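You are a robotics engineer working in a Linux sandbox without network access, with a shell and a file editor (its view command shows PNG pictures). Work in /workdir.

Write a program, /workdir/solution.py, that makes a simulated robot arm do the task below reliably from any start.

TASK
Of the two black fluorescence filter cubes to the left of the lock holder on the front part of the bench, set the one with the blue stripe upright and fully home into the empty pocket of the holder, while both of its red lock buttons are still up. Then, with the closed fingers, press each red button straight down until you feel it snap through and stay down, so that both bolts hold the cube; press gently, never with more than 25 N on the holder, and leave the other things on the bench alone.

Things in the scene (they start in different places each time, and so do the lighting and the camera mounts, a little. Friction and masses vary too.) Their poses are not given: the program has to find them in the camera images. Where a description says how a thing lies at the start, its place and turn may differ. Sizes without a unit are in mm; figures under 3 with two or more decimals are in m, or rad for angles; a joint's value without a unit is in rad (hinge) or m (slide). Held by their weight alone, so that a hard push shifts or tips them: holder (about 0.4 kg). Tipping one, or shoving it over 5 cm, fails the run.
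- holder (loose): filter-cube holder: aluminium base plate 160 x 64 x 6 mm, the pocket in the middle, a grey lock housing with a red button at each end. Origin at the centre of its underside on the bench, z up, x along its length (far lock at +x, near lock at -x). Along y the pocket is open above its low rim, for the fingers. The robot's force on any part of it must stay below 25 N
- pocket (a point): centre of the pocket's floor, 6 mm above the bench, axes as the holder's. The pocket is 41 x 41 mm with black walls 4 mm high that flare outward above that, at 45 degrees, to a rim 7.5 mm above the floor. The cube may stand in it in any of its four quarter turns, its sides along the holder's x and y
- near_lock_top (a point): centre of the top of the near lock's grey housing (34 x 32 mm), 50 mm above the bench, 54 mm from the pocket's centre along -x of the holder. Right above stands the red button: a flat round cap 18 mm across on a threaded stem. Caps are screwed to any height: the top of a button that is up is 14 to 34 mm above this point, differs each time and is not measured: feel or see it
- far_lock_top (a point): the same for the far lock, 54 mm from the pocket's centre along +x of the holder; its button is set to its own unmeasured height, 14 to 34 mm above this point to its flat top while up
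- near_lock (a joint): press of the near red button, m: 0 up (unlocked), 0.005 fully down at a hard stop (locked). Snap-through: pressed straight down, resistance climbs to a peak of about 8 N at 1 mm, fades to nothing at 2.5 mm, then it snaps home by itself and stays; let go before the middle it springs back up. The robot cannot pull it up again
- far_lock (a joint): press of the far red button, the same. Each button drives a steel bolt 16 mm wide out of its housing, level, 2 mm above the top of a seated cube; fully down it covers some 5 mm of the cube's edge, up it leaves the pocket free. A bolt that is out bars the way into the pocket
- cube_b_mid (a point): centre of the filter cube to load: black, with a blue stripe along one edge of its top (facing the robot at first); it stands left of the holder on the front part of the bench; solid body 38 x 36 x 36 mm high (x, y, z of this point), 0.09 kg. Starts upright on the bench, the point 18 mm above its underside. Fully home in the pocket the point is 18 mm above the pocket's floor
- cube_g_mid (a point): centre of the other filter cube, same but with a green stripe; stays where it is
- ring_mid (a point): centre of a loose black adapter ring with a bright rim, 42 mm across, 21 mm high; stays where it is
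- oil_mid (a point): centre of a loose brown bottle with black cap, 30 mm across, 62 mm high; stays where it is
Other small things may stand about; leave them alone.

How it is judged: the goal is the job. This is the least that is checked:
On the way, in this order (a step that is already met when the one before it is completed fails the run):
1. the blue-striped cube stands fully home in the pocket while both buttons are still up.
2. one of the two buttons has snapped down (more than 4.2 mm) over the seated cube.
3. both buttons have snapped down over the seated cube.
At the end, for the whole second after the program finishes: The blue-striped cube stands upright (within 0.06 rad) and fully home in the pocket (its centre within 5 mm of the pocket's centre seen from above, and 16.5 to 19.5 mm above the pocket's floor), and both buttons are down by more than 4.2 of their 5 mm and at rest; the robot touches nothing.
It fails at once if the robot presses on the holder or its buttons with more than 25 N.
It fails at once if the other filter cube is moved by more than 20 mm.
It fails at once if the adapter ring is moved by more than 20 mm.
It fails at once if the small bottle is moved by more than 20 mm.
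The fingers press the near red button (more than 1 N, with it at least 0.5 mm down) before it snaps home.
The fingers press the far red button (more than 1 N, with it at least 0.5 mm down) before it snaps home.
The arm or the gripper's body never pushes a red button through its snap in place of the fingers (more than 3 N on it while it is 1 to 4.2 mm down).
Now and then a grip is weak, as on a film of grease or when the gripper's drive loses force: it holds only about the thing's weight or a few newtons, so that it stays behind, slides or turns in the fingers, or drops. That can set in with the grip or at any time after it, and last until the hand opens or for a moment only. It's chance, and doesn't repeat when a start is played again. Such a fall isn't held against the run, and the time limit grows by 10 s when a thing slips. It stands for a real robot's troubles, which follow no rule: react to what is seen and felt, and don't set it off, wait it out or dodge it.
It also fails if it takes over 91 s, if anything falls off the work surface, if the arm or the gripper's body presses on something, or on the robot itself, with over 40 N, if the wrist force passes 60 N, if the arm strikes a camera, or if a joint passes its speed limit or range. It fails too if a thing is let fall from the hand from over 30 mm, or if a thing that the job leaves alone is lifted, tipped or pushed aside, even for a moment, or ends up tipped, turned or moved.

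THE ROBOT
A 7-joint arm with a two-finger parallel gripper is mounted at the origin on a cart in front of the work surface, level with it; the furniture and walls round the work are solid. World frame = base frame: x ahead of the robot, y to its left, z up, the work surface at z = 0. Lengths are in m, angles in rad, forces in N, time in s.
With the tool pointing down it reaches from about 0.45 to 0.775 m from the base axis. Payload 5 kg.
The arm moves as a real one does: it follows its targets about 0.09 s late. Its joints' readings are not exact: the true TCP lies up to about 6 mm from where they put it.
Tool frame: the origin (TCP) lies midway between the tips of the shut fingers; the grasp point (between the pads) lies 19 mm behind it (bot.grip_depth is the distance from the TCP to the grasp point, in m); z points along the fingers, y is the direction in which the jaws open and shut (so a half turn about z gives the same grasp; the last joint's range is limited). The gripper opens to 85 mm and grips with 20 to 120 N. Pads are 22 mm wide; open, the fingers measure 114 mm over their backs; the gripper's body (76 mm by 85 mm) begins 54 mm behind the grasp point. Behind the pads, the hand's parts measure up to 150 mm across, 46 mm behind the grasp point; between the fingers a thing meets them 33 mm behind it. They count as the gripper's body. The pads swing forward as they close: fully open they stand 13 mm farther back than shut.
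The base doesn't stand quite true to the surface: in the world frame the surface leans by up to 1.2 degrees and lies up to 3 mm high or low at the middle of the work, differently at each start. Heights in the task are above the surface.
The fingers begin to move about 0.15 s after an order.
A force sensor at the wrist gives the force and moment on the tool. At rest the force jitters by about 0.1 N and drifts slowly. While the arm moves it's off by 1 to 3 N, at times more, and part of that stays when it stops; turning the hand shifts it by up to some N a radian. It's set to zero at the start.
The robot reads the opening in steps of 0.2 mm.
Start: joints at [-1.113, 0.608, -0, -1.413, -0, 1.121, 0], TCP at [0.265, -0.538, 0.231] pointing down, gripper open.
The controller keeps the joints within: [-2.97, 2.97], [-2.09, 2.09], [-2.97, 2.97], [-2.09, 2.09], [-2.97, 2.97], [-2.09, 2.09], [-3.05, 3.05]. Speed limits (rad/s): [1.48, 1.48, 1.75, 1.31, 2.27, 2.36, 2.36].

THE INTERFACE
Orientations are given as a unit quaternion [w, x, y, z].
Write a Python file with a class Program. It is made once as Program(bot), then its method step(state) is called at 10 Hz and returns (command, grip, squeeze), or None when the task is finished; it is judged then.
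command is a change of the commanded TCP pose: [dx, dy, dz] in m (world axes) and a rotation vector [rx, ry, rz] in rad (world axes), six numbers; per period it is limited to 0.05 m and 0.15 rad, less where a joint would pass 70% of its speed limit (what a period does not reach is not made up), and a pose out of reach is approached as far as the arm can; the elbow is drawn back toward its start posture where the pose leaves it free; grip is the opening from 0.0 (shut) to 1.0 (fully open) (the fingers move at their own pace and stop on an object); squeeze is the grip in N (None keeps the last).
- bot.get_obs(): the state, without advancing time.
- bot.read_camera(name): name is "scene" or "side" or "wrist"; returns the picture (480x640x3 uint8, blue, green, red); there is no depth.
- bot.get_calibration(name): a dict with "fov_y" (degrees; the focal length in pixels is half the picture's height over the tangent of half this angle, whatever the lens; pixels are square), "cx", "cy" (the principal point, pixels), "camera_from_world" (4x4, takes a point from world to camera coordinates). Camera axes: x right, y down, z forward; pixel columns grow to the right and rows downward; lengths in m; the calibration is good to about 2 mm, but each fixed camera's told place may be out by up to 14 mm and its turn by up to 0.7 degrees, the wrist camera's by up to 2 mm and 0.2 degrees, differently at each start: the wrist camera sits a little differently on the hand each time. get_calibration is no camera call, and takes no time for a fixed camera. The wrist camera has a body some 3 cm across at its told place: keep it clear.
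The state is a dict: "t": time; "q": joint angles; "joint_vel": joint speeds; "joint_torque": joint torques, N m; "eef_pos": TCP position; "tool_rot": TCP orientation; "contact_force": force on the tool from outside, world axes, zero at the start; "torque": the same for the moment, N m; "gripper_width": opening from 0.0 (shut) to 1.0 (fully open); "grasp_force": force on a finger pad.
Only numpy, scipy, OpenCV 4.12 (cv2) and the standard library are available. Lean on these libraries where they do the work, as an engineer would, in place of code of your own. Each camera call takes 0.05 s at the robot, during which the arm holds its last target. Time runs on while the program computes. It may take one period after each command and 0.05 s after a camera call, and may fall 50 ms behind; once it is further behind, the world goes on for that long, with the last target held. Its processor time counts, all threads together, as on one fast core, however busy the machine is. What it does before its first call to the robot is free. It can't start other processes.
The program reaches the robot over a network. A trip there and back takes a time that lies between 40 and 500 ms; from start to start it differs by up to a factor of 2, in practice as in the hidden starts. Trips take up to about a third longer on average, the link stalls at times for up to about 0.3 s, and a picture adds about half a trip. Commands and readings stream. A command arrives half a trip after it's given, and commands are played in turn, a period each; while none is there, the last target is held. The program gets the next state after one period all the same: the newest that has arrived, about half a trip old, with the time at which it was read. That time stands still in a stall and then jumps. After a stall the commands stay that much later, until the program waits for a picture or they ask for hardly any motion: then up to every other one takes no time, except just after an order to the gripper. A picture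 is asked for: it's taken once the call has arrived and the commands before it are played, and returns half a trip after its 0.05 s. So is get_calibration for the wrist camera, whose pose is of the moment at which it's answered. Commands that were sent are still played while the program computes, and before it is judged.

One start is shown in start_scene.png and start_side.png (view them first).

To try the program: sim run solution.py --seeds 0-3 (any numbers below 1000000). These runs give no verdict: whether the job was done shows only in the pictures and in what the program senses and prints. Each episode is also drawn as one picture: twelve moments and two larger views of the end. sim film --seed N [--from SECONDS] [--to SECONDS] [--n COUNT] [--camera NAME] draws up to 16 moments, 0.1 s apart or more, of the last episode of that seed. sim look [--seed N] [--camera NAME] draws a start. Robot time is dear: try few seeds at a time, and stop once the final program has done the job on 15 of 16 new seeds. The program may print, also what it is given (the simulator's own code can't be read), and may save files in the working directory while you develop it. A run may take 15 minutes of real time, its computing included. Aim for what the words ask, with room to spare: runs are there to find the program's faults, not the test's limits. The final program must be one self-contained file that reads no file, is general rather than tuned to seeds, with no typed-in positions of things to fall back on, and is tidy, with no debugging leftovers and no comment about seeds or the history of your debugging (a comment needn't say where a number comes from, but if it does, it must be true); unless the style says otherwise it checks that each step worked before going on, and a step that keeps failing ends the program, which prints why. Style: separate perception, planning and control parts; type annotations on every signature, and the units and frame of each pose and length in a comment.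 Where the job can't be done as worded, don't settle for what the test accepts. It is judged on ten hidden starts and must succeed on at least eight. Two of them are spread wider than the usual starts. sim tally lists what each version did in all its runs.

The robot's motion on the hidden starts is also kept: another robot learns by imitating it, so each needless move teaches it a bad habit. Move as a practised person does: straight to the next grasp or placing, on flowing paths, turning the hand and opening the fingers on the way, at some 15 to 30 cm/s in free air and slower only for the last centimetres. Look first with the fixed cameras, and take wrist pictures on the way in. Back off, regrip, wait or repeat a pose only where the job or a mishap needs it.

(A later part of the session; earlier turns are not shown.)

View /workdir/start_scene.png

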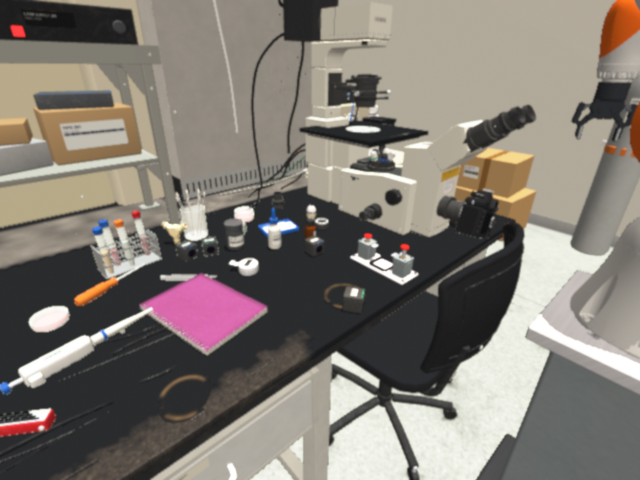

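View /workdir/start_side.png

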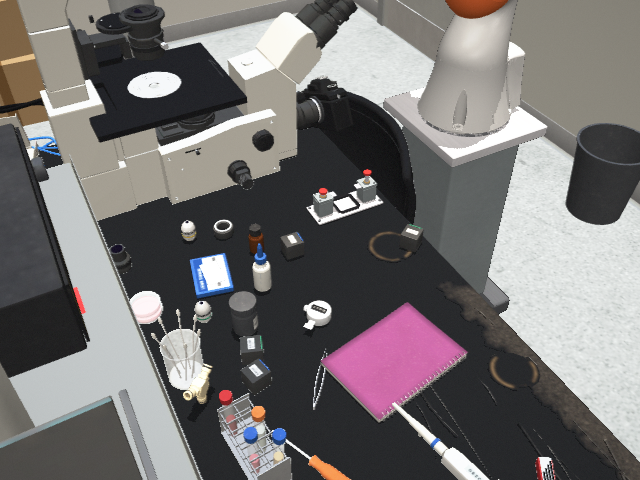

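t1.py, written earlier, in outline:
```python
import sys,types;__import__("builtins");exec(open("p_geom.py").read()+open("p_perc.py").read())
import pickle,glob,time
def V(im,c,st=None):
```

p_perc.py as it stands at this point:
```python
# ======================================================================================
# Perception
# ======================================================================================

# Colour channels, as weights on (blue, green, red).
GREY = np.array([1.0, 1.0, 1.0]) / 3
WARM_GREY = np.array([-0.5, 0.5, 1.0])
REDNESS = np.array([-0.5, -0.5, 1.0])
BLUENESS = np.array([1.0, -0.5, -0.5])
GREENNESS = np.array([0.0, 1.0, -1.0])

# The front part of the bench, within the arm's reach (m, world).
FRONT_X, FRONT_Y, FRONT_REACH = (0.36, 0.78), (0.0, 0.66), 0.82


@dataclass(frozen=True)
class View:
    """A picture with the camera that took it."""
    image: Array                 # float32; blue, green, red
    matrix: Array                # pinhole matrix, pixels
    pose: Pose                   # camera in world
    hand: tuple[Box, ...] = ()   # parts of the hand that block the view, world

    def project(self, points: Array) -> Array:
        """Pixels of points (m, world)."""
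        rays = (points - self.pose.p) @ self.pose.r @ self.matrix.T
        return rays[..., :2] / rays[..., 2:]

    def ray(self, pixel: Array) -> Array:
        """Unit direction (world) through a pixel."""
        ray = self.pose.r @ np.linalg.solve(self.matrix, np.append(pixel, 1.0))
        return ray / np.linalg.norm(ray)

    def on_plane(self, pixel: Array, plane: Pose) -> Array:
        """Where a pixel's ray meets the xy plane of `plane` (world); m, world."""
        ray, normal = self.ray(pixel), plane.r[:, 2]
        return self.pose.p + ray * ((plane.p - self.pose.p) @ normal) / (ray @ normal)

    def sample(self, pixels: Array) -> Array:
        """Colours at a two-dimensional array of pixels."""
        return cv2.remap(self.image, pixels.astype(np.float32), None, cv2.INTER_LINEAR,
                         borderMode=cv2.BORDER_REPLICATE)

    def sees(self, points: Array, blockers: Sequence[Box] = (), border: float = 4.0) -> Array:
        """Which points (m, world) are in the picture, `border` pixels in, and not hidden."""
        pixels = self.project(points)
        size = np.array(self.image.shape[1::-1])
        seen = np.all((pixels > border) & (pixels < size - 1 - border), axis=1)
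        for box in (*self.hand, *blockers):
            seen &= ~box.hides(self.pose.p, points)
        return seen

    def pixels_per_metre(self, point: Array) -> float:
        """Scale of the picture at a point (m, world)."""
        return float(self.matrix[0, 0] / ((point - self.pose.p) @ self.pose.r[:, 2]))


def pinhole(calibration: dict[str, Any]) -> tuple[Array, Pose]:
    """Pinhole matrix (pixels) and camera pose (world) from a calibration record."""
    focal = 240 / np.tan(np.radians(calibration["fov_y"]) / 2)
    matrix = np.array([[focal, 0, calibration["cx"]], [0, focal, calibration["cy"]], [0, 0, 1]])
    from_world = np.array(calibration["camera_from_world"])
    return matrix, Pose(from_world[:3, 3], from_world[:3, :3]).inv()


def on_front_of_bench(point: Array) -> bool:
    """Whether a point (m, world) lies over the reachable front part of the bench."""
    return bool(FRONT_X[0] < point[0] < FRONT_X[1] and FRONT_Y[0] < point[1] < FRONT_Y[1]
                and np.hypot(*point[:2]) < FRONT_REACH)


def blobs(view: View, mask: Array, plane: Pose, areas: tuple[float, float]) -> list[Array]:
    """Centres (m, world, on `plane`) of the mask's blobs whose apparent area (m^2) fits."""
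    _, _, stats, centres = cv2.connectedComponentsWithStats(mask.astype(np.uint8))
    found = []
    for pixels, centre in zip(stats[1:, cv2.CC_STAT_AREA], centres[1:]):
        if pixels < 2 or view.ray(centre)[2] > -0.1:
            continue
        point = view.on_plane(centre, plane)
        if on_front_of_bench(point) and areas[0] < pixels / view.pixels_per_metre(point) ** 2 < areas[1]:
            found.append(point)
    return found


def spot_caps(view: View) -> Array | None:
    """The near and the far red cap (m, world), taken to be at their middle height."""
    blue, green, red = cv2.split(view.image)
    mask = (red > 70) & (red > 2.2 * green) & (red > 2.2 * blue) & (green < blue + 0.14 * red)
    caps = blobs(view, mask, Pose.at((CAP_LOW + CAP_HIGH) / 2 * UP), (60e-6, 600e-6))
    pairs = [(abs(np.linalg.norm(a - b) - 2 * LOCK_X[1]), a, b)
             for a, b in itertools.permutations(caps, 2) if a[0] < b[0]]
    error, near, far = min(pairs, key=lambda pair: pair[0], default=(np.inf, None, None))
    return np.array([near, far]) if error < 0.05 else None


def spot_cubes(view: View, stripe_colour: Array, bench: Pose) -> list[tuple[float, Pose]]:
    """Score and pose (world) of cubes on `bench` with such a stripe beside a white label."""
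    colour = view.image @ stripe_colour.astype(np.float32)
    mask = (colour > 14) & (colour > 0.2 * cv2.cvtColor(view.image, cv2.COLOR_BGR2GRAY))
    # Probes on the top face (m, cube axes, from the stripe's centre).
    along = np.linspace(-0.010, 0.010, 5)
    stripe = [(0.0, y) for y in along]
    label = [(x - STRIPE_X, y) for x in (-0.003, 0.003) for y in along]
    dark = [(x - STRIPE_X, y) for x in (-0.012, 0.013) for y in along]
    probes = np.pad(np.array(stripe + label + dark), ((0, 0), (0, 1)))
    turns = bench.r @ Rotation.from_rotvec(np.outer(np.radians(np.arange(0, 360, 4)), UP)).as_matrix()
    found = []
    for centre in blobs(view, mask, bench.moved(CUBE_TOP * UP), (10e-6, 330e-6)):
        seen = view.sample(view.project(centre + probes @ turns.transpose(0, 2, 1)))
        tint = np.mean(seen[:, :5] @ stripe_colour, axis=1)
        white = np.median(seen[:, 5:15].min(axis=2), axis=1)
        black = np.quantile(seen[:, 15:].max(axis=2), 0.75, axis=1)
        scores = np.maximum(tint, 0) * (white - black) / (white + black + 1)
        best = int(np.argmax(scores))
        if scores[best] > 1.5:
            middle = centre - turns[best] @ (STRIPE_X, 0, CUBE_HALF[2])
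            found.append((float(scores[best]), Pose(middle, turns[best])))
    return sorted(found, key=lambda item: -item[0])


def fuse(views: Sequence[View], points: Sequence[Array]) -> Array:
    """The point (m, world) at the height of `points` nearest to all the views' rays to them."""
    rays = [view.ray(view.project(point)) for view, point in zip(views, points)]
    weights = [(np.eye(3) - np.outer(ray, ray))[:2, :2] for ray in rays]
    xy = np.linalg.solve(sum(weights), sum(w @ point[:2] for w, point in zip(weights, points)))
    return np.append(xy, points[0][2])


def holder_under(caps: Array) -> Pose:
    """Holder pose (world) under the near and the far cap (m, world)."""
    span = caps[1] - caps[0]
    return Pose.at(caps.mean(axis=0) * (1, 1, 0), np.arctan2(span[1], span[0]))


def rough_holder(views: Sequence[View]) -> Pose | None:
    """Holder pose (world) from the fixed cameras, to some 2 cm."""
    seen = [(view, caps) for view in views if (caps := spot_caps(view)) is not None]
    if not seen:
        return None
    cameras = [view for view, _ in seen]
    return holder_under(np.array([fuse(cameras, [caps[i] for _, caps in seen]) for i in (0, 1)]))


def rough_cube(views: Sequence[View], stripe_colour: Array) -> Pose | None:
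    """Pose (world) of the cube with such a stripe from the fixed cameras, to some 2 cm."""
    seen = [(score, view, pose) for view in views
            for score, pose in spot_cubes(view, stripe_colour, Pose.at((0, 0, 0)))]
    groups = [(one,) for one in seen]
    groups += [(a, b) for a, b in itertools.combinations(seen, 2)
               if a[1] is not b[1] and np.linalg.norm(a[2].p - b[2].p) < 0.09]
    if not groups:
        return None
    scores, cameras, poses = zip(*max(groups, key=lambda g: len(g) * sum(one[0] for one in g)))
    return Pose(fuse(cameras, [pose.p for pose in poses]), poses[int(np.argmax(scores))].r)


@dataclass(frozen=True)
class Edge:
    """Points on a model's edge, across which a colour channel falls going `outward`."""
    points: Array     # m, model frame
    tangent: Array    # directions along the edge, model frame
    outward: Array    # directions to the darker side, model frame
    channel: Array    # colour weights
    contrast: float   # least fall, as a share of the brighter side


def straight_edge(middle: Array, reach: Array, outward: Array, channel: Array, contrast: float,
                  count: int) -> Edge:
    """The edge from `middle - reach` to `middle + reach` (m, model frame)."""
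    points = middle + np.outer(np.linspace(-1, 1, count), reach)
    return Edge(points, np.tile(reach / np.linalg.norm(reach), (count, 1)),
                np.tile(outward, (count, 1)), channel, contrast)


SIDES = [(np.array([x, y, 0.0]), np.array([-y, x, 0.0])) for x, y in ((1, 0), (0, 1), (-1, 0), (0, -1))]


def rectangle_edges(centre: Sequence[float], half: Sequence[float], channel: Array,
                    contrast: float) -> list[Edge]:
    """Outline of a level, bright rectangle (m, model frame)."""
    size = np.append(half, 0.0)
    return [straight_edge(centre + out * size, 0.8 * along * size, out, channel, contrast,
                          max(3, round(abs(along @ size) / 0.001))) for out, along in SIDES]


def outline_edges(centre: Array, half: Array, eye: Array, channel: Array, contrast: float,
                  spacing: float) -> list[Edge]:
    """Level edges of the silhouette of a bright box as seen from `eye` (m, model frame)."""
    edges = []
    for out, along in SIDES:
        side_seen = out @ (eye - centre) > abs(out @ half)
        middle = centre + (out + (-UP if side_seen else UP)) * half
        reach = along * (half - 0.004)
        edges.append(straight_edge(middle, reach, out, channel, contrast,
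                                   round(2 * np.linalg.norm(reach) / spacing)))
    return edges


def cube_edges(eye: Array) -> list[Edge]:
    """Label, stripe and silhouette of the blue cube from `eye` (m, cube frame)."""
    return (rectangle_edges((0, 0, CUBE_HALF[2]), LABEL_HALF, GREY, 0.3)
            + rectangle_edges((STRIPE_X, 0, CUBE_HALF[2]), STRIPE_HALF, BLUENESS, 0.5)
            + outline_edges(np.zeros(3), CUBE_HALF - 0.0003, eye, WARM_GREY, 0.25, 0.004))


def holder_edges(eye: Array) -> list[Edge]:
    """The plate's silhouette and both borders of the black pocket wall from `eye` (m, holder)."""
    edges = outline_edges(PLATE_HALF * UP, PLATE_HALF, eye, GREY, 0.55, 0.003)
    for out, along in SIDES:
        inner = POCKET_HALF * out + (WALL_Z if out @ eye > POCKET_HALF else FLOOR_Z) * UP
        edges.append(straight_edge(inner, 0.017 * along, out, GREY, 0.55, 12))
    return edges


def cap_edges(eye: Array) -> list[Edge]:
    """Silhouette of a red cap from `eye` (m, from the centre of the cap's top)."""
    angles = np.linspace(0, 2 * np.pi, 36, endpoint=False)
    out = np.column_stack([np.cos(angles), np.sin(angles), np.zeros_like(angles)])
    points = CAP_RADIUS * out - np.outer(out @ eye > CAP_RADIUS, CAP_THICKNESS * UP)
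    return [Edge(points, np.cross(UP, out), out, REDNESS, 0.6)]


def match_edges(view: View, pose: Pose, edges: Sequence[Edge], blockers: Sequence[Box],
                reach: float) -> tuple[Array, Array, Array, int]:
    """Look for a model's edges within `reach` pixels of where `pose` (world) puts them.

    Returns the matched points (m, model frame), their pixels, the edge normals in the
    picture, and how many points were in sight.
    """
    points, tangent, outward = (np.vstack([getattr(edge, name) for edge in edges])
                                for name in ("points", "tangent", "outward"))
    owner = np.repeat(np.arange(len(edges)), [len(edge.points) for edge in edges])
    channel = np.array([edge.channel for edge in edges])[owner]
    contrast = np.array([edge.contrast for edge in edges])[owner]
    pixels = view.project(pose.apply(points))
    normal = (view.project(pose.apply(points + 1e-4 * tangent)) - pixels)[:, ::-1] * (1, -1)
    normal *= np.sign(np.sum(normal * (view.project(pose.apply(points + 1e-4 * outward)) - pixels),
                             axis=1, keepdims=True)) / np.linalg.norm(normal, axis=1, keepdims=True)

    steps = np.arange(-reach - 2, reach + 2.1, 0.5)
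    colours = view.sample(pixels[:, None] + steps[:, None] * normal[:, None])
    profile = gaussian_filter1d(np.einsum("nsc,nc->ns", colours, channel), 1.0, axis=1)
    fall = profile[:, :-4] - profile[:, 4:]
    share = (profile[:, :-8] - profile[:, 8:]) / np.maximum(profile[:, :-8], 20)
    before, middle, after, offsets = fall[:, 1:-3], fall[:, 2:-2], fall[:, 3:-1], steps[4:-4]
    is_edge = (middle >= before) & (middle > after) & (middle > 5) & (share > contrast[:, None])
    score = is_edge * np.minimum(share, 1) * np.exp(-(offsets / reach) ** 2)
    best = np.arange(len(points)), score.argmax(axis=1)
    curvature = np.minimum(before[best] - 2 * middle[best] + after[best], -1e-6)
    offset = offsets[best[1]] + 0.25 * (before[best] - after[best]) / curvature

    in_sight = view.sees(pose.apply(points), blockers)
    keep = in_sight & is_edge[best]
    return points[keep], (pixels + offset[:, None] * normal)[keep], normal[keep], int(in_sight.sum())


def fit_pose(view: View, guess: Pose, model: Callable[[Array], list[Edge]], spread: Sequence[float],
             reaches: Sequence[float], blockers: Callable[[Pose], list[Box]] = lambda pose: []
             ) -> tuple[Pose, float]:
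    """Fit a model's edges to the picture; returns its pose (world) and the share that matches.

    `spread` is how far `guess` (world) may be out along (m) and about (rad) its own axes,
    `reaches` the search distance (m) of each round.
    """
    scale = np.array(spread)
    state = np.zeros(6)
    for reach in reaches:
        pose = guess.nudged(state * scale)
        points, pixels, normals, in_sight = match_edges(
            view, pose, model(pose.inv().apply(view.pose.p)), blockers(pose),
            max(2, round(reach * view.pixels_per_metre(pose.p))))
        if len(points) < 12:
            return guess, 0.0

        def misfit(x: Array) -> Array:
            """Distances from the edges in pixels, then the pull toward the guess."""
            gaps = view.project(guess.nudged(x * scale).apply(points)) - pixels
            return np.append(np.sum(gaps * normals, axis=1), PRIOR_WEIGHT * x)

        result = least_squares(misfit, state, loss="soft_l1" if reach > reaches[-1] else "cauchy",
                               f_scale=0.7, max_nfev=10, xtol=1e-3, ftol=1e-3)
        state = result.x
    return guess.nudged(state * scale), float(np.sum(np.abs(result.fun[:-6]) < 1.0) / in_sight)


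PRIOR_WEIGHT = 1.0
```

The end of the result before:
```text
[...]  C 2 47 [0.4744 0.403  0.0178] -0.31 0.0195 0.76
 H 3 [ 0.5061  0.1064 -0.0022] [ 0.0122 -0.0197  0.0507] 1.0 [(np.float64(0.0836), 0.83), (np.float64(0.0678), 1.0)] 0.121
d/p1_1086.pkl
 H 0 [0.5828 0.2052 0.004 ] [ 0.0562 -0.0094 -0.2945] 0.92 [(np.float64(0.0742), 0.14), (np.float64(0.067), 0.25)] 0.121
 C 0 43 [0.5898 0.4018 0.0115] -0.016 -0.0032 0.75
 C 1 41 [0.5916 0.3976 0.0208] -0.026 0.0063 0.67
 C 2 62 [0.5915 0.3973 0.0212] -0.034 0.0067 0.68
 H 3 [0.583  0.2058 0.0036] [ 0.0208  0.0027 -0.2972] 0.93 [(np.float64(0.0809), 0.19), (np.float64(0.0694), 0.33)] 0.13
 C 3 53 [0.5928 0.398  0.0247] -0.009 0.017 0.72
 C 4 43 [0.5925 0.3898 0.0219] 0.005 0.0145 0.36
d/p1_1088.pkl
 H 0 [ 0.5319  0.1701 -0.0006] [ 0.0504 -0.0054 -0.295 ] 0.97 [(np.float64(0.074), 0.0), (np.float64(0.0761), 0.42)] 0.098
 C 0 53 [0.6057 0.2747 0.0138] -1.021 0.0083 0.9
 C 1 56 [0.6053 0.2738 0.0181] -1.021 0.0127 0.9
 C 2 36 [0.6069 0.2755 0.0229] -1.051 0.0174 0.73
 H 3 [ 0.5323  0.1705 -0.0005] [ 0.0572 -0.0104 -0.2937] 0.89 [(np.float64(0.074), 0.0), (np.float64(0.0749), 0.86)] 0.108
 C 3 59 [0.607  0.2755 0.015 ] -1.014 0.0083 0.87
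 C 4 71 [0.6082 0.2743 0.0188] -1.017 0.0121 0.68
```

```bash
cd /workdir; cat > t2.py <<'E'
from t1 import *
def overlay(v,pose,edges,bl,roi=None,s=4):
    pts=np.vstack([e.points for e in edges]);px=v.project(pose.apply(pts))
    P,U,N,n=match_edges(v,pose,edges,bl,4)
    lo=np.maximum(px.min(0)-15,0).astype(int);hi=np.minimum(px.max(0)+15,[639,479]).astype(int)
    im=(255*(v.image[lo[1]:hi[1],lo[0]:hi[0]]/255)**.6).astype(np.uint8);im=cv2.resize(im,None,fx=s,fy=s,interpolation=cv2.INTER_CUBIC)
    for a,col in((px,(0,200,0)),(U,(255,0,255))):
        for u in a: cv2.circle(im,tuple(((u-lo+.5)*s-.5).round().astype(int)),1,col,-1)
    return im
def tile(ims):
    H=max(i.shape[0] for i in ims);return np.hstack([np.pad(i,((0,H-i.shape[0]),(0,4),(0,0))) for i in ims])
if __name__=='__main__':
  out=[]
  for f in sorted(glob.glob('d/p1_*')):
    d=pickle.load(open(f,'rb'));v=V(*d['pics'][3]);bl=lambda p:[b.placed(p) for b in lock_boxes([.074,.074])]
    H,q=fit_pose(v,holder_under(spot_caps(v)),holder_edges,[.01,.01,.01,.015,.015,.1],[.009,.004,.002,.001],bl)
    out.append(overlay(v,H,holder_edges(H.inv().apply(v.pose.p)),bl(H),s=3))
  cv2.imwrite('d/c.png',tile(out))
E
python3 t2.py
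```

View /workdir/d/c.png

View /workdir/d/b.png

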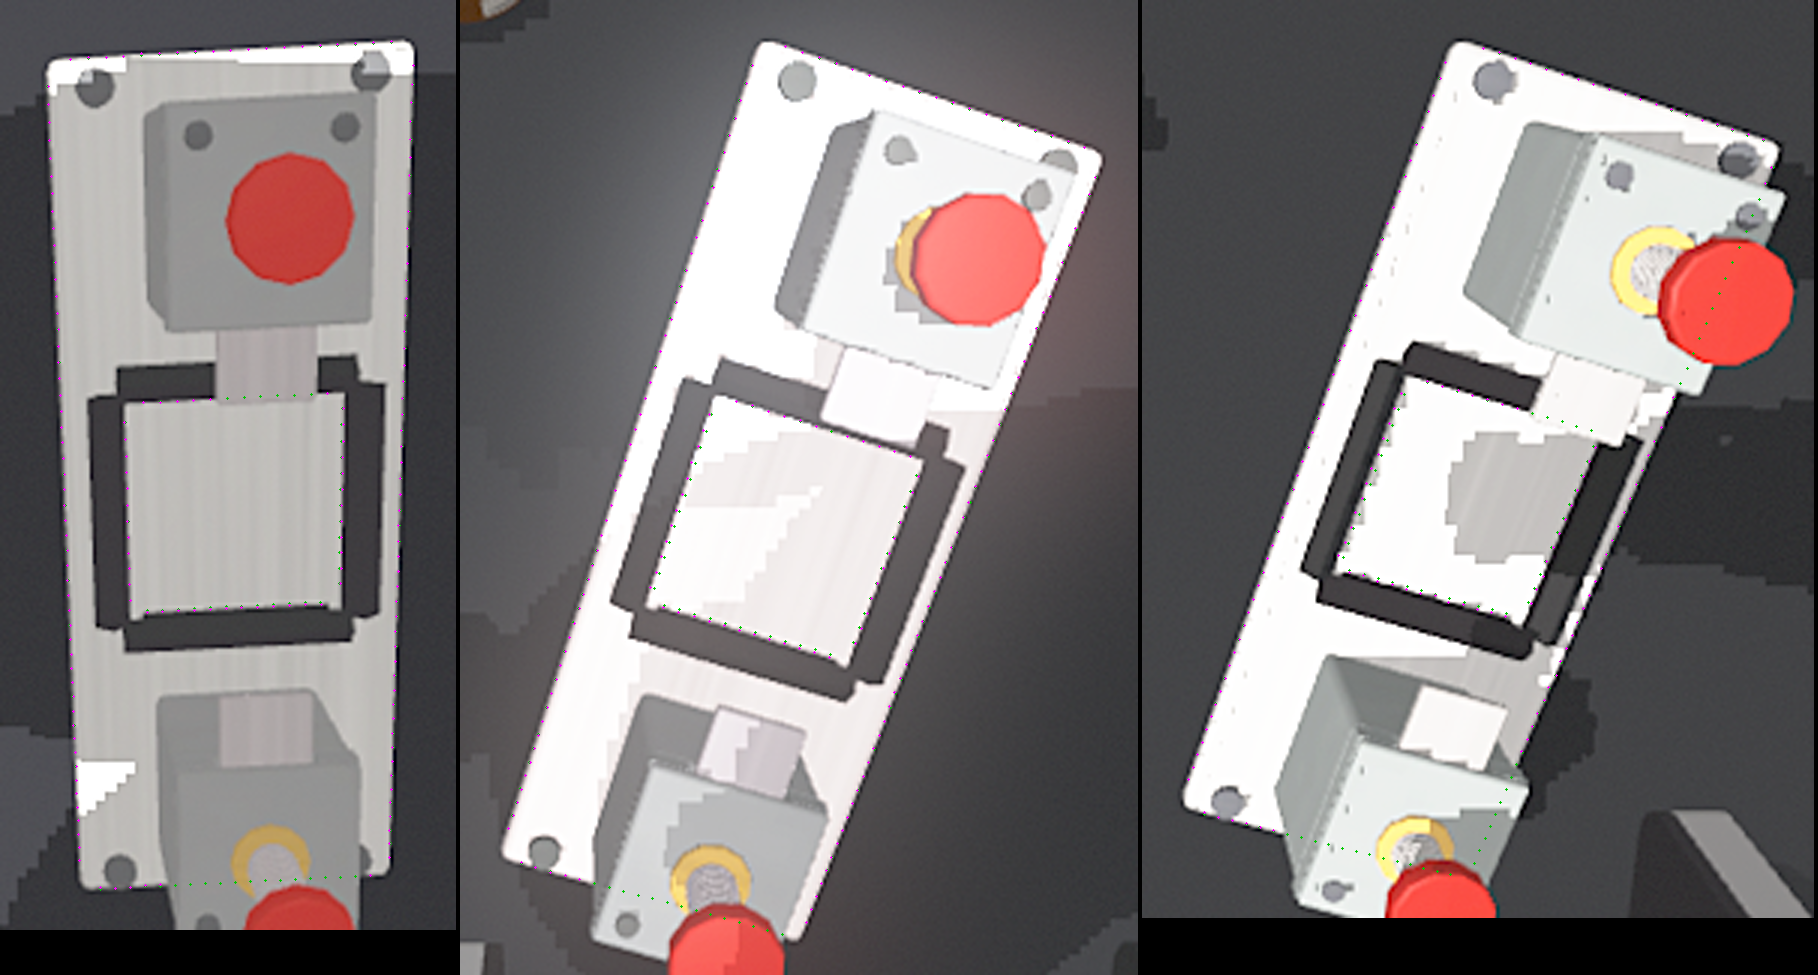

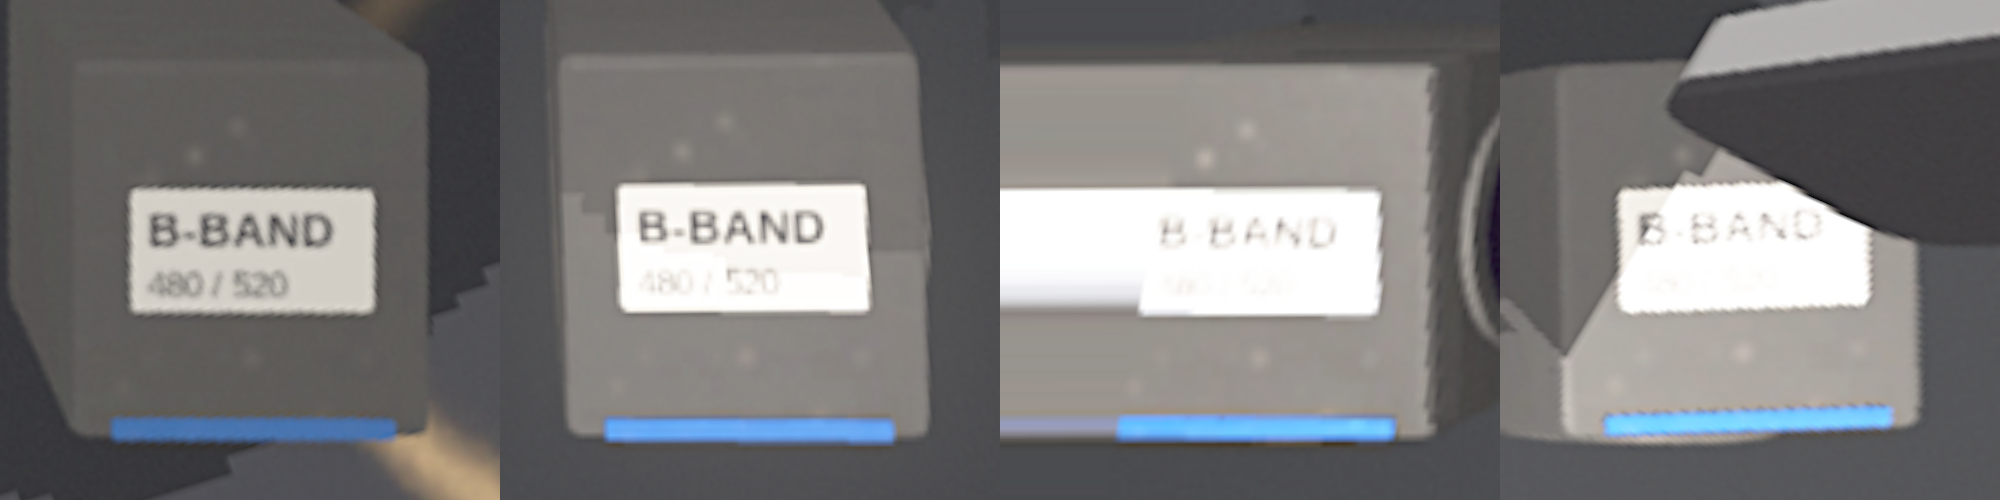

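```bash
cd /workdir; cat > t3.py <<'E'
from t2 import *
D=[pickle.load(open(f,'rb')) for f in sorted(glob.glob('d/p1_*'))]
z=lambda im,x,y,w,h,s:cv2.resize(im[y:y+h,x:x+w],None,fx=s,fy=s,interpolation=cv2.INTER_NEAREST)
cv2.imwrite('d/c.png',tile([z(D[0]['pics'][0][0],490,60,150,210,6),z(D[2]['pics'][4][0],320,150,170,200,6)]))
print(D[0]['pics'][0][0][200,495:515,1]);print(D[0]['pics'][3][0][120,330:460,1]);print(D[0]['pics'][3][0][170,330:460,1]);print(D[2]['pics'][3][0][220,370:520,1])
L=D[0]['log']
for (st,p) in L[44:62]: print(round(st['t'],3),(st['eef_pos']-p)*1e3,st['gripper_width'])
for (st,p) in L[62:72]+L[-22:]: print(round(st['t'],3),round(st['gripper_width'],3),st['grasp_force'])
E
python3 t3.py
```

View /workdir/d/c.png

```text
[ 17  18  18  19  15  13  68 134 131 134 138 142 142 139 137 135 137 141 142 138]
[ 20  19  19  20  19   8  74 157 151 152 158 159 156 152 153 153 155 158 161 161 156 154 156 158 159 162 162 165 166 166 167 165 166 167 169 173 171 170 168
 165 168 166 143 146 147 140 120 122 120 121 123 121 107 108 107 106  96  96  96 107 125 128 127 125 123 124 125 124 124 125 130 132 131 130 128 127 123 124
 124 127 127 129 125 123 122 125 124 127 127 125 124 128 110   7  18  21  21  22  22  23  21  22  21  22  19  31 106 170 161 160 160 154 150 153 156 155 156
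 154 154 155 156 135   0  16  18  19  20  20  20  20]
[ 21  19  19  20  20  19  17  10  59 135 150 150 157 158 156 156 145  65  13  21  23  22  23  23  23  22  22  20  10  81 168 156 155 155 154 155 160 160 158
 156 153 152 156 157 156 157 156 154 152 151 152 153 157 158 156 153 154 154 154 153 151 152 154 157 156 156 156 156 155 156 152 152 152 154 157 158 156 159
 158 157 153 150 150 151 151 153 156 153 147 150 154 157 159 156 153 150 152 154 154 163 144  31  15  22  23  23  25  24  24  25  23  24  21   9  82 168 154
 151 153 138  55  10  18  20  19  21  19  19  20  18]
[ 29  29  30  28  30  28  30  29  29  30  29  29  30  30  29  29  29  29  26  17  47 174 255 255 254 253 253 253 253 253 255 255 255   0  26  34  33  35  35
  35  31  18  15   8  38 229 255 255 255 255 254 254 254 254 254 254 253 253 253 253 253 253 253 253 253 253 253 253 254 254 254 255 255 148 160 163 165 166
 166 166 171 175 170 165 165 162 162 164 167 166 166 163 163 161 161 163 163 163 160 164 166 160 161 163 165 162 160 161 161 161 161 162 161 161 165 153  62
   0  11  16  16  16  18  17  18  18  16  17  15  11   9  83 170 171 142  52   6  14  16  15  16  17  15  15  16  17  17  17  16  17]
4.858 [  9.8903 -19.1252  18.8691] 1.0009953161592504
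4.958 [  9.0106 -16.2136  16.9012] 1.0009953161592504
5.058 [  7.9131 -13.4056  14.6455] 1.0009953161592504
5.158 [  6.62   -10.688   12.1359] 1.0009953161592504
5.25 [ 5.4217 -8.4528  9.8858] 1.0009953161592504
5.358 [ 3.6572 -5.4409  6.5844] 1.0009953161592504
5.458 [ 1.9429 -2.9261  3.5509] 1.0009953161592504
5.558 [ 0.6328 -0.9868  1.2023] 1.0009953161592504
5.658 [ 0.0757 -0.1591  0.1914] 1.0009953161592504
5.758 [-0.0118 -0.0052  0.0057] 1.0009953161592504
6.275 [ 0.0827 -2.9638  1.363 ] 1.0009953161592504
6.375 [  0.3569 -11.4904   5.2596] 1.0009953161592504
6.475 [  0.7266 -22.6673  10.4175] 0.9937939110070257
6.575 [  1.0922 -33.081   15.2214] 0.8449648711943794
6.675 [  1.3608 -41.2595  18.9974] 0.7033372365339579
6.775 [  1.5582 -46.6343  21.5026] 0.7009367681498828
6.875 [  1.6474 -48.8331  22.5348] 0.7009367681498828
6.975 [  1.6098 -47.6975  22.0244] 0.7009367681498828
7.075 0.701 0.0
7.175 0.701 0.0
7.275 0.701 0.0
7.375 0.701 0.0
7.475 0.701 0.0
7.575 0.701 0.0
7.675 0.701 0.0
8.183 0.701 0.0
8.283 0.701 0.0
8.383 0.701 0.0
11.8 0.701 0.0
11.9 0.701 0.0
12.0 0.701 0.0
12.1 0.701 0.0
12.617 0.701 0.0
12.717 0.701 0.0
12.817 0.694 0.0
12.917 0.531 0.0
13.017 0.355 0.0
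13.108 0.192 0.0
13.217 0.01 0.0
13.317 0.0 0.0
13.417 0.0 0.0
13.517 0.0 0.0
13.617 0.0 0.0
13.717 0.0 0.0
13.817 0.0 0.0
13.917 0.0 0.0
14.017 0.0 0.0
14.117 0.0 0.0
14.217 0.0 0.0
14.317 0.0 0.0
```

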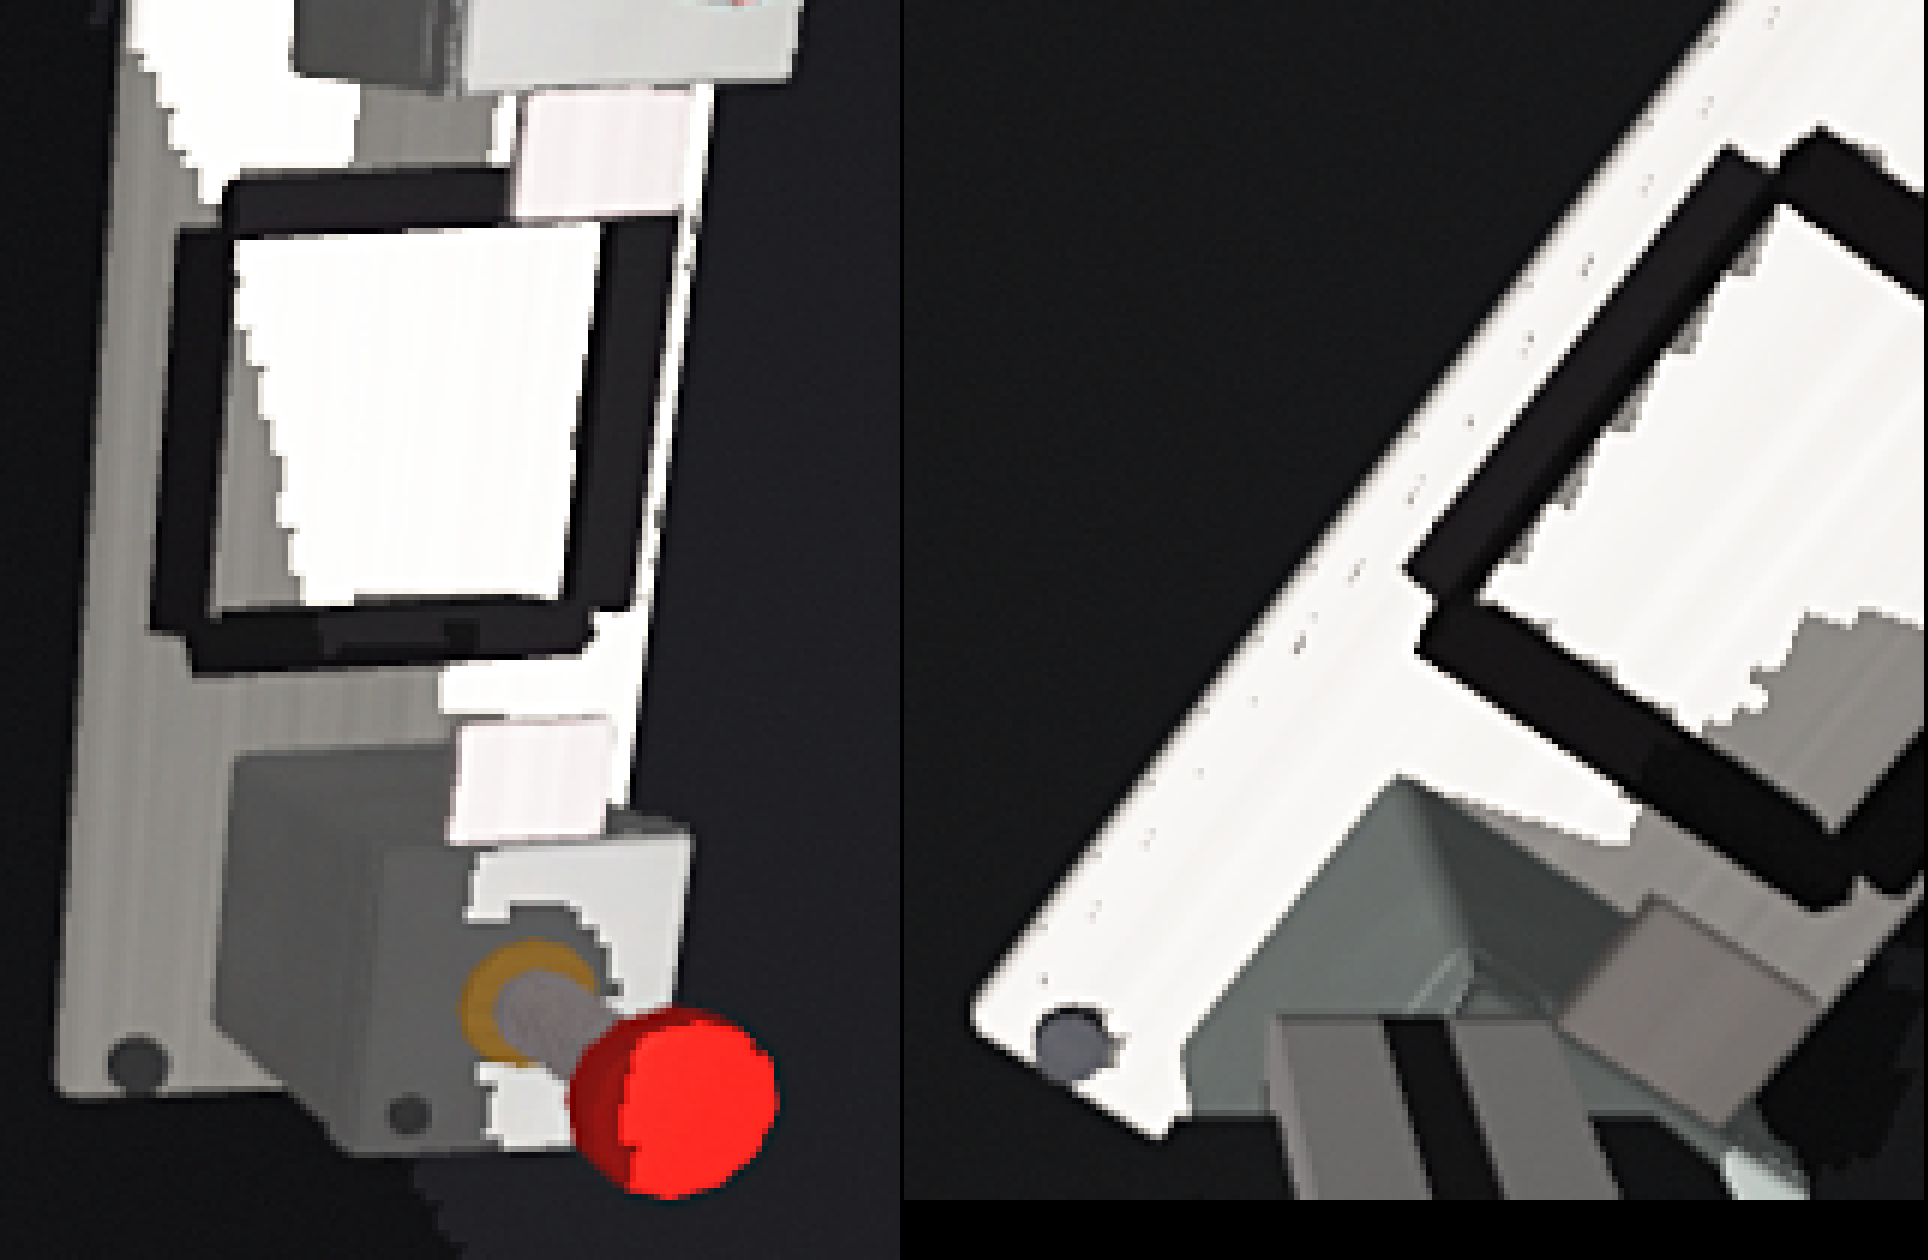

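```bash
cd /workdir; python3 - <<'E'
s=open('p_perc.py').read()
s=s.replace('''    contrast: float   # least fall, as a share of the brighter side
''','''    contrast: float   # least fall, as a share of the brighter side
    slider: int = 0   # 1 or 2: on a part whose height in the model is to be fitted too
''')
a=s.index('def holder_edges');b=s.index('def match_edges')
s=s[:a]+'''def disc_edge(top: Array, radius: float, thickness: float, eye: Array, channel: Array,
              slider: int = 0) -> Edge:
    """Silhouette from `eye` of a level disc whose top's centre is `top` (m, model frame)."""
    angles = np.linspace(0, 2 * np.pi, round(radius / 0.0003), endpoint=False)
    out = np.column_stack([np.cos(angles), np.sin(angles), np.zeros_like(angles)])
    points = top + radius * out - np.outer(out @ (eye - top) > radius, thickness * UP)
    return Edge(points, np.cross(UP, out), out, channel, 0.6, slider)


def holder_edges(eye: Array, cap_tops: Array) -> list[Edge]:
    """Plate, pocket walls, brass collars and caps from `eye` (m, holder frame)."""
    edges = outline_edges(PLATE_HALF * UP, PLATE_HALF, eye, GREY, 0.55, 0.003)
    for out, along in SIDES:
        for corners, darker in ((WALL_INSIDE, 1), (WALL_OUTSIDE, -1)):
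            slants = [darker * (r - out @ eye) / (eye[2] - z) for r, z in corners]
            r, z = corners[int(np.argmin(slants))]
            edges.append(straight_edge(r * out + z * UP, 0.017 * along, darker * out, GREY, 0.55, 12))
    for slider, (x, top) in enumerate(zip(LOCK_X, cap_tops), 1):
        edges.append(disc_edge(np.array([x, 0, COLLAR_Z]), COLLAR_RADIUS, COLLAR_THICKNESS, eye, YELLOWNESS))
        edges.append(disc_edge(np.array([x, 0, top]), CAP_RADIUS, CAP_THICKNESS, eye, REDNESS, slider))
    return edges


'''+s[b:]
s=s.replace('GREENNESS = np','YELLOWNESS = np.array([-1.0, 1.0, 0.0])\nGREENNESS = np')
open('p_perc.py','w').write(s)
s=open('p_geom.py').read()
s=s.replace('LOCK_X = ','''WALL_INSIDE = ((0.0205, 0.006), (0.0205, 0.010))
WALL_OUTSIDE = ((0.0235, 0.006), (0.0261, 0.0114), (0.024, 0.0135))
COLLAR_RADIUS, COLLAR_Z, COLLAR_THICKNESS = 0.0065, 0.0515, 0.0015
LOCK_X = ''')
open('p_geom.py','w').write(s)
E
cat > t4.py <<'E'
from t2 import *
import t1
D=[pickle.load(open(f,'rb')) for f in sorted(glob.glob('d/p1_*'))]
names=['ptop','pbot_in','pbot_z','in0','in1','out_r','out_z','colr','colz','capr','capt','bloom','bloomsat']
x0=np.array([0,0,0,20.5,20.5,26.1,11.4,6.5,51.5,9,4,0,0.]);sig=np.array([.3,1,2,.4,1,1,3,1,3,.5,3,1,1])
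def model(eye,caps,m):
    m=m/1e3;E=[]
    for out,al in SIDES:
        seen=out@eye>abs(out@PLATE_HALF)+.01
        E.append(straight_edge(out*(PLATE_HALF-(m[1] if seen else m[0]))+UP*(m[2] if seen else .006),al*(PLATE_HALF-.004),out,GREY,.55,30))
        E.append(straight_edge(out*m[4]+.01*UP if out@eye>.0205 else out*m[3]+.006*UP,.017*al,out,GREY,.55,12))
        E.append(straight_edge(out*m[5]+m[6]*UP,.017*al,-out,GREY,.55,12))
    for x,t in zip(LOCK_X,caps):
        for top,r,r0,th,ch in((np.array([x,0,m[8]]),m[7],.0065,m[8]-.05,YELLOWNESS),(np.array([x,0,t]),m[9],.009,m[10],REDNESS)):
            a=np.linspace(0,2*np.pi,30,endpoint=False);o=np.c_[np.cos(a),np.sin(a),0*a]
            E.append(Edge(top+r*o-np.outer(o@(eye-[x,0,.06])>r0,th*UP),np.cross(UP,o),o,ch,.6))
    return E
S=[]
for d in D:
    vs=[V(*d['pics'][i]) for i in(0,3,4)];v=vs[1]
    H=holder_under(spot_caps(v));H,q=fit_pose(v,H,lambda e:holder_edges(e,[.074,.074])[:4],[.01,.01,.01,.001,.001,.1],[.009,.004,.002])
    S.append((vs,H))
x=np.r_[x0,np.tile(np.r_[np.zeros(6),74,74,np.zeros(18)],3)];n=len(x0)
x[n+6:n+8]=84,68;x[n+32:n+34]=80,69;x[n+58:n+60]=70,76
def poses(x,k):
    y=x[n+26*k:n+26*k+26];H=S[k][1].nudged(y[:6]/1e3);return [H.nudged(y[8+6*j:14+6*j]/1e3) for j in range(3)],y[6:8]/1e3
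for reach in(8,6,4,3,2,2):
    M=[]
    for k,(vs,_) in enumerate(S):
        Ps,caps=poses(x,k)
        for j,(v,P) in enumerate(zip(vs,Ps)):
            eye=P.inv().apply(v.pose.p);E=model(eye,caps,x[:n]);pts=np.vstack([e.points for e in E])
            p,u,nn,_=match_edges(v,P,E,[],reach)
            bl=[Box(b.pose,b.half-.0003).placed(P) for b in lock_boxes(caps)]
            keep=v.sees(P.apply(p),bl)|(p[:,2]>.056);p,u,nn=p[keep],u[keep],nn[keep]
            idx=np.array([np.abs(pts-a).sum(1).argmin() for a in p]);sat=(v.sample((u-2*nn)[None])[0].min(1)>235)
            M.append((k,j,v,eye,idx,u,nn,sat))
    def res(x,sp=False):
        r=[]
        for k,j,v,eye,idx,u,nn,sat in M:
            Ps,caps=poses(x,k);pts=np.vstack([e.points for e in model(eye,caps,x[:n])])[idx]
            r.append(((v.project(Ps[j].apply(pts))-u)*nn).sum(1)+x[11]+x[12]*sat)
        if sp:return r
        return np.concatenate(r+[(x[:n]-x0)/sig*.5]+[x[n+26*k+8:n+26*k+26]/np.tile([1,1,1,2,2,2],3)*.7 for k in range(3)])
    x=least_squares(res,x,loss='soft_l1',f_scale=.4,max_nfev=6).x
print(dict(zip(names,x[:n].round(2).tolist())));print([round(float(np.median(abs(r))),2) for r in res(x,True)])
for k in range(3):
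    Ps,caps=poses(x,k);print(caps)
    for P in Ps:print(P.p,P.r[:2,2],round(P.yaw,4))
E
time python3 t4.py
```

```text
{'ptop': 0.49, 'pbot_in': 0.38, 'pbot_z': 1.8, 'in0': 20.7, 'in1': 20.43, 'out_r': 27.38, 'out_z': 10.49, 'colr': 6.63, 'colz': 52.4, 'capr': 8.64, 'capt': 4.81, 'bloom': 0.01, 'bloomsat': 0.03}
[0.15, 0.16, 0.14, 0.12, 0.1, 0.16, 0.13, 0.14, 0.12]
[0.0825 0.0688]
[ 0.5061  0.1063 -0.    ] [-0.0252 -0.0145] 0.0516
[0.5065 0.1067 0.0001] [-0.0235 -0.0111] 0.0511
[ 0.5066  0.1064 -0.0004] [-0.0225 -0.012 ] 0.0512
[0.0817 0.0699]
[0.5832 0.206  0.0062] [ 0.0052 -0.0016] -0.2966
[0.5835 0.2063 0.0063] [0.0051 0.0001] -0.2967
[0.5835 0.2061 0.0055] [ 0.0061 -0.0007] -0.2967
[0.0731 0.0811]
[0.5329 0.171  0.0022] [-0.0098 -0.017 ] -0.2936
[0.533  0.1713 0.002 ] [-0.0097 -0.0177] -0.2937
[0.5332 0.1706 0.0014] [-0.0074 -0.0195] -0.2939

real	0m29.778s
user	0m36.112s
sys	0m0.437s
```

```bash
cd /workdir; cat > t5.py <<'E'
from t2 import *
D=[pickle.load(open(f,'rb')) for f in sorted(glob.glob('d/p1_*'))]
names='lx ly lcx lcy sx shx shy scy top_in bot_in sz'.split()
x0=np.array([6.2,12.4,0,0,-18,1,14.4,0,.3,.3,18.]);sig=np.array([1,1,1,1,1,1,1,1,.2,.3,.3])
def model(eye,m):
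    m=m/1e3;E=rectangle_edges((m[2],m[3],.018),(.006,.012),GREY,.3)+rectangle_edges((m[4],m[7],m[10]),(.001,.014),BLUENESS,.5)
    dl=[(m[0]-.006,m[1]-.012,0)]*4+[(m[5]-.001,m[6]-.014,0)]*4
    E=[replace(e,points=e.points+e.outward*d) for e,d in zip(E,dl)]
    for out,al in SIDES:
        seen=out@eye>abs(out@CUBE_HALF)+.005
        E.append(straight_edge(out*(CUBE_HALF-(m[9] if seen else m[8]))+UP*(-.0175 if seen else .0175),al*(CUBE_HALF-.004),out,WARM_GREY,.25,10))
    return E
N=[(-.0235,-.012),(.0052,0),(-.009,-.018)];Z=[([.5065,.1065,0]),([.5835,.2063,.006]),([.533,.171,.002])]
S=[]
for k,d in enumerate(D):
    vs=[V(*d['pics'][i]) for i in((0,1,2),(0,1,2,3),(0,1,2,3,4))[k]]
    B=Pose(np.array(Z[k]),Rotation.from_rotvec([-N[k][1],N[k][0],0]).as_matrix())
    c=spot_cubes(vs[1],BLUENESS,B)[0][1];C,q=fit_pose(vs[1],c,cube_edges,[.005,.005,.005,.001,.001,.1],[.003,.0015,.001]);S.append((vs,C,B))
n=len(x0);x=np.r_[x0,np.zeros(3*36)]
def poses(x,k):
    y=x[n+36*k:n+36*k+36];H=S[k][1].nudged(y[:6]/1e3);return [H.nudged(y[6+6*j:12+6*j]/1e3) for j in range(5)]
for reach in(3,3,2,2):
    M=[]
    for k,(vs,_,_) in enumerate(S):
        for j,(v,P) in enumerate(zip(vs,poses(x,k))):
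            eye=P.inv().apply(v.pose.p);E=model(eye,x[:n]);pts=np.vstack([e.points for e in E])
            p,u,nn,_=match_edges(v,P,E,[],reach);idx=np.array([np.abs(pts-a).sum(1).argmin() for a in p]);M.append((k,j,v,eye,idx,u,nn))
    def res(x,sp=False):
        r=[];PP=[poses(x,k) for k in range(3)]
        for k,j,v,eye,idx,u,nn in M:
            pts=np.vstack([e.points for e in model(eye,x[:n])])[idx];r.append(((v.project(PP[k][j].apply(pts))-u)*nn).sum(1))
        if sp:return r
        return np.concatenate(r+[(x[:n]-x0)/sig*.5]+[x[n+36*k:n+36*k+36]/np.r_[99,99,99,5,5,99,np.tile([.5,.5,.5,2,2,2],5)]*.7 for k in range(3)])
    x=least_squares(res,x,loss='soft_l1',f_scale=.4,max_nfev=5).x
print(dict(zip(names,x[:n].round(2).tolist())));print([round(float(np.median(abs(r))),2) for r in res(x,True)])
for k in range(3):
    for P in poses(x,k)[:len(S[k][0])]:print(P.p,(S[k][2].inv()@P).p[2].round(4),P.r[:2,2],round(P.yaw,4))
E
time python3 t5.py
```

```text
{'lx': 6.2, 'ly': 12.24, 'lcx': -0.2, 'lcy': 0.06, 'sx': -17.8, 'shx': 1.12, 'shy': 14.14, 'scy': 0.04, 'top_in': 0.3, 'bot_in': 0.13, 'sz': 18.18}
[0.13, 0.13, 0.11, 0.2, 0.17, 0.1, 0.18, 0.11, 0.12, 0.18, 0.1, 0.23]
[0.4747 0.4032 0.018 ] 0.0152 [-0.0224 -0.0152] -0.3139
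[0.4745 0.4028 0.0179] 0.0151 [-0.023  -0.0157] -0.314
[0.4744 0.403  0.018 ] 0.0152 [-0.0231 -0.0157] -0.3136
[0.592  0.3971 0.0235] 0.0175 [ 0.0151 -0.0018] -0.0105
[0.5921 0.3972 0.0235] 0.0175 [0.015  0.0008] -0.0104
[0.5923 0.3974 0.0234] 0.0175 [ 0.0146 -0.007 ] -0.0108
[0.5923 0.3975 0.0236] 0.0176 [ 0.015  -0.0021] -0.0101
[0.607  0.2737 0.0208] 0.0163 [-0.0104 -0.0157] -1.0154
[0.6064 0.2739 0.0206] 0.0161 [-0.0097 -0.0153] -1.0153
[0.6064 0.2741 0.0207] 0.0162 [-0.0094 -0.0151] -1.0153
[0.6072 0.274  0.0206] 0.0161 [-0.0098 -0.0155] -1.0149
[0.6065 0.2726 0.0203] 0.0158 [-0.0098 -0.0157] -1.0154

real	0m21.866s
user	0m25.681s
sys	0m0.313s
```

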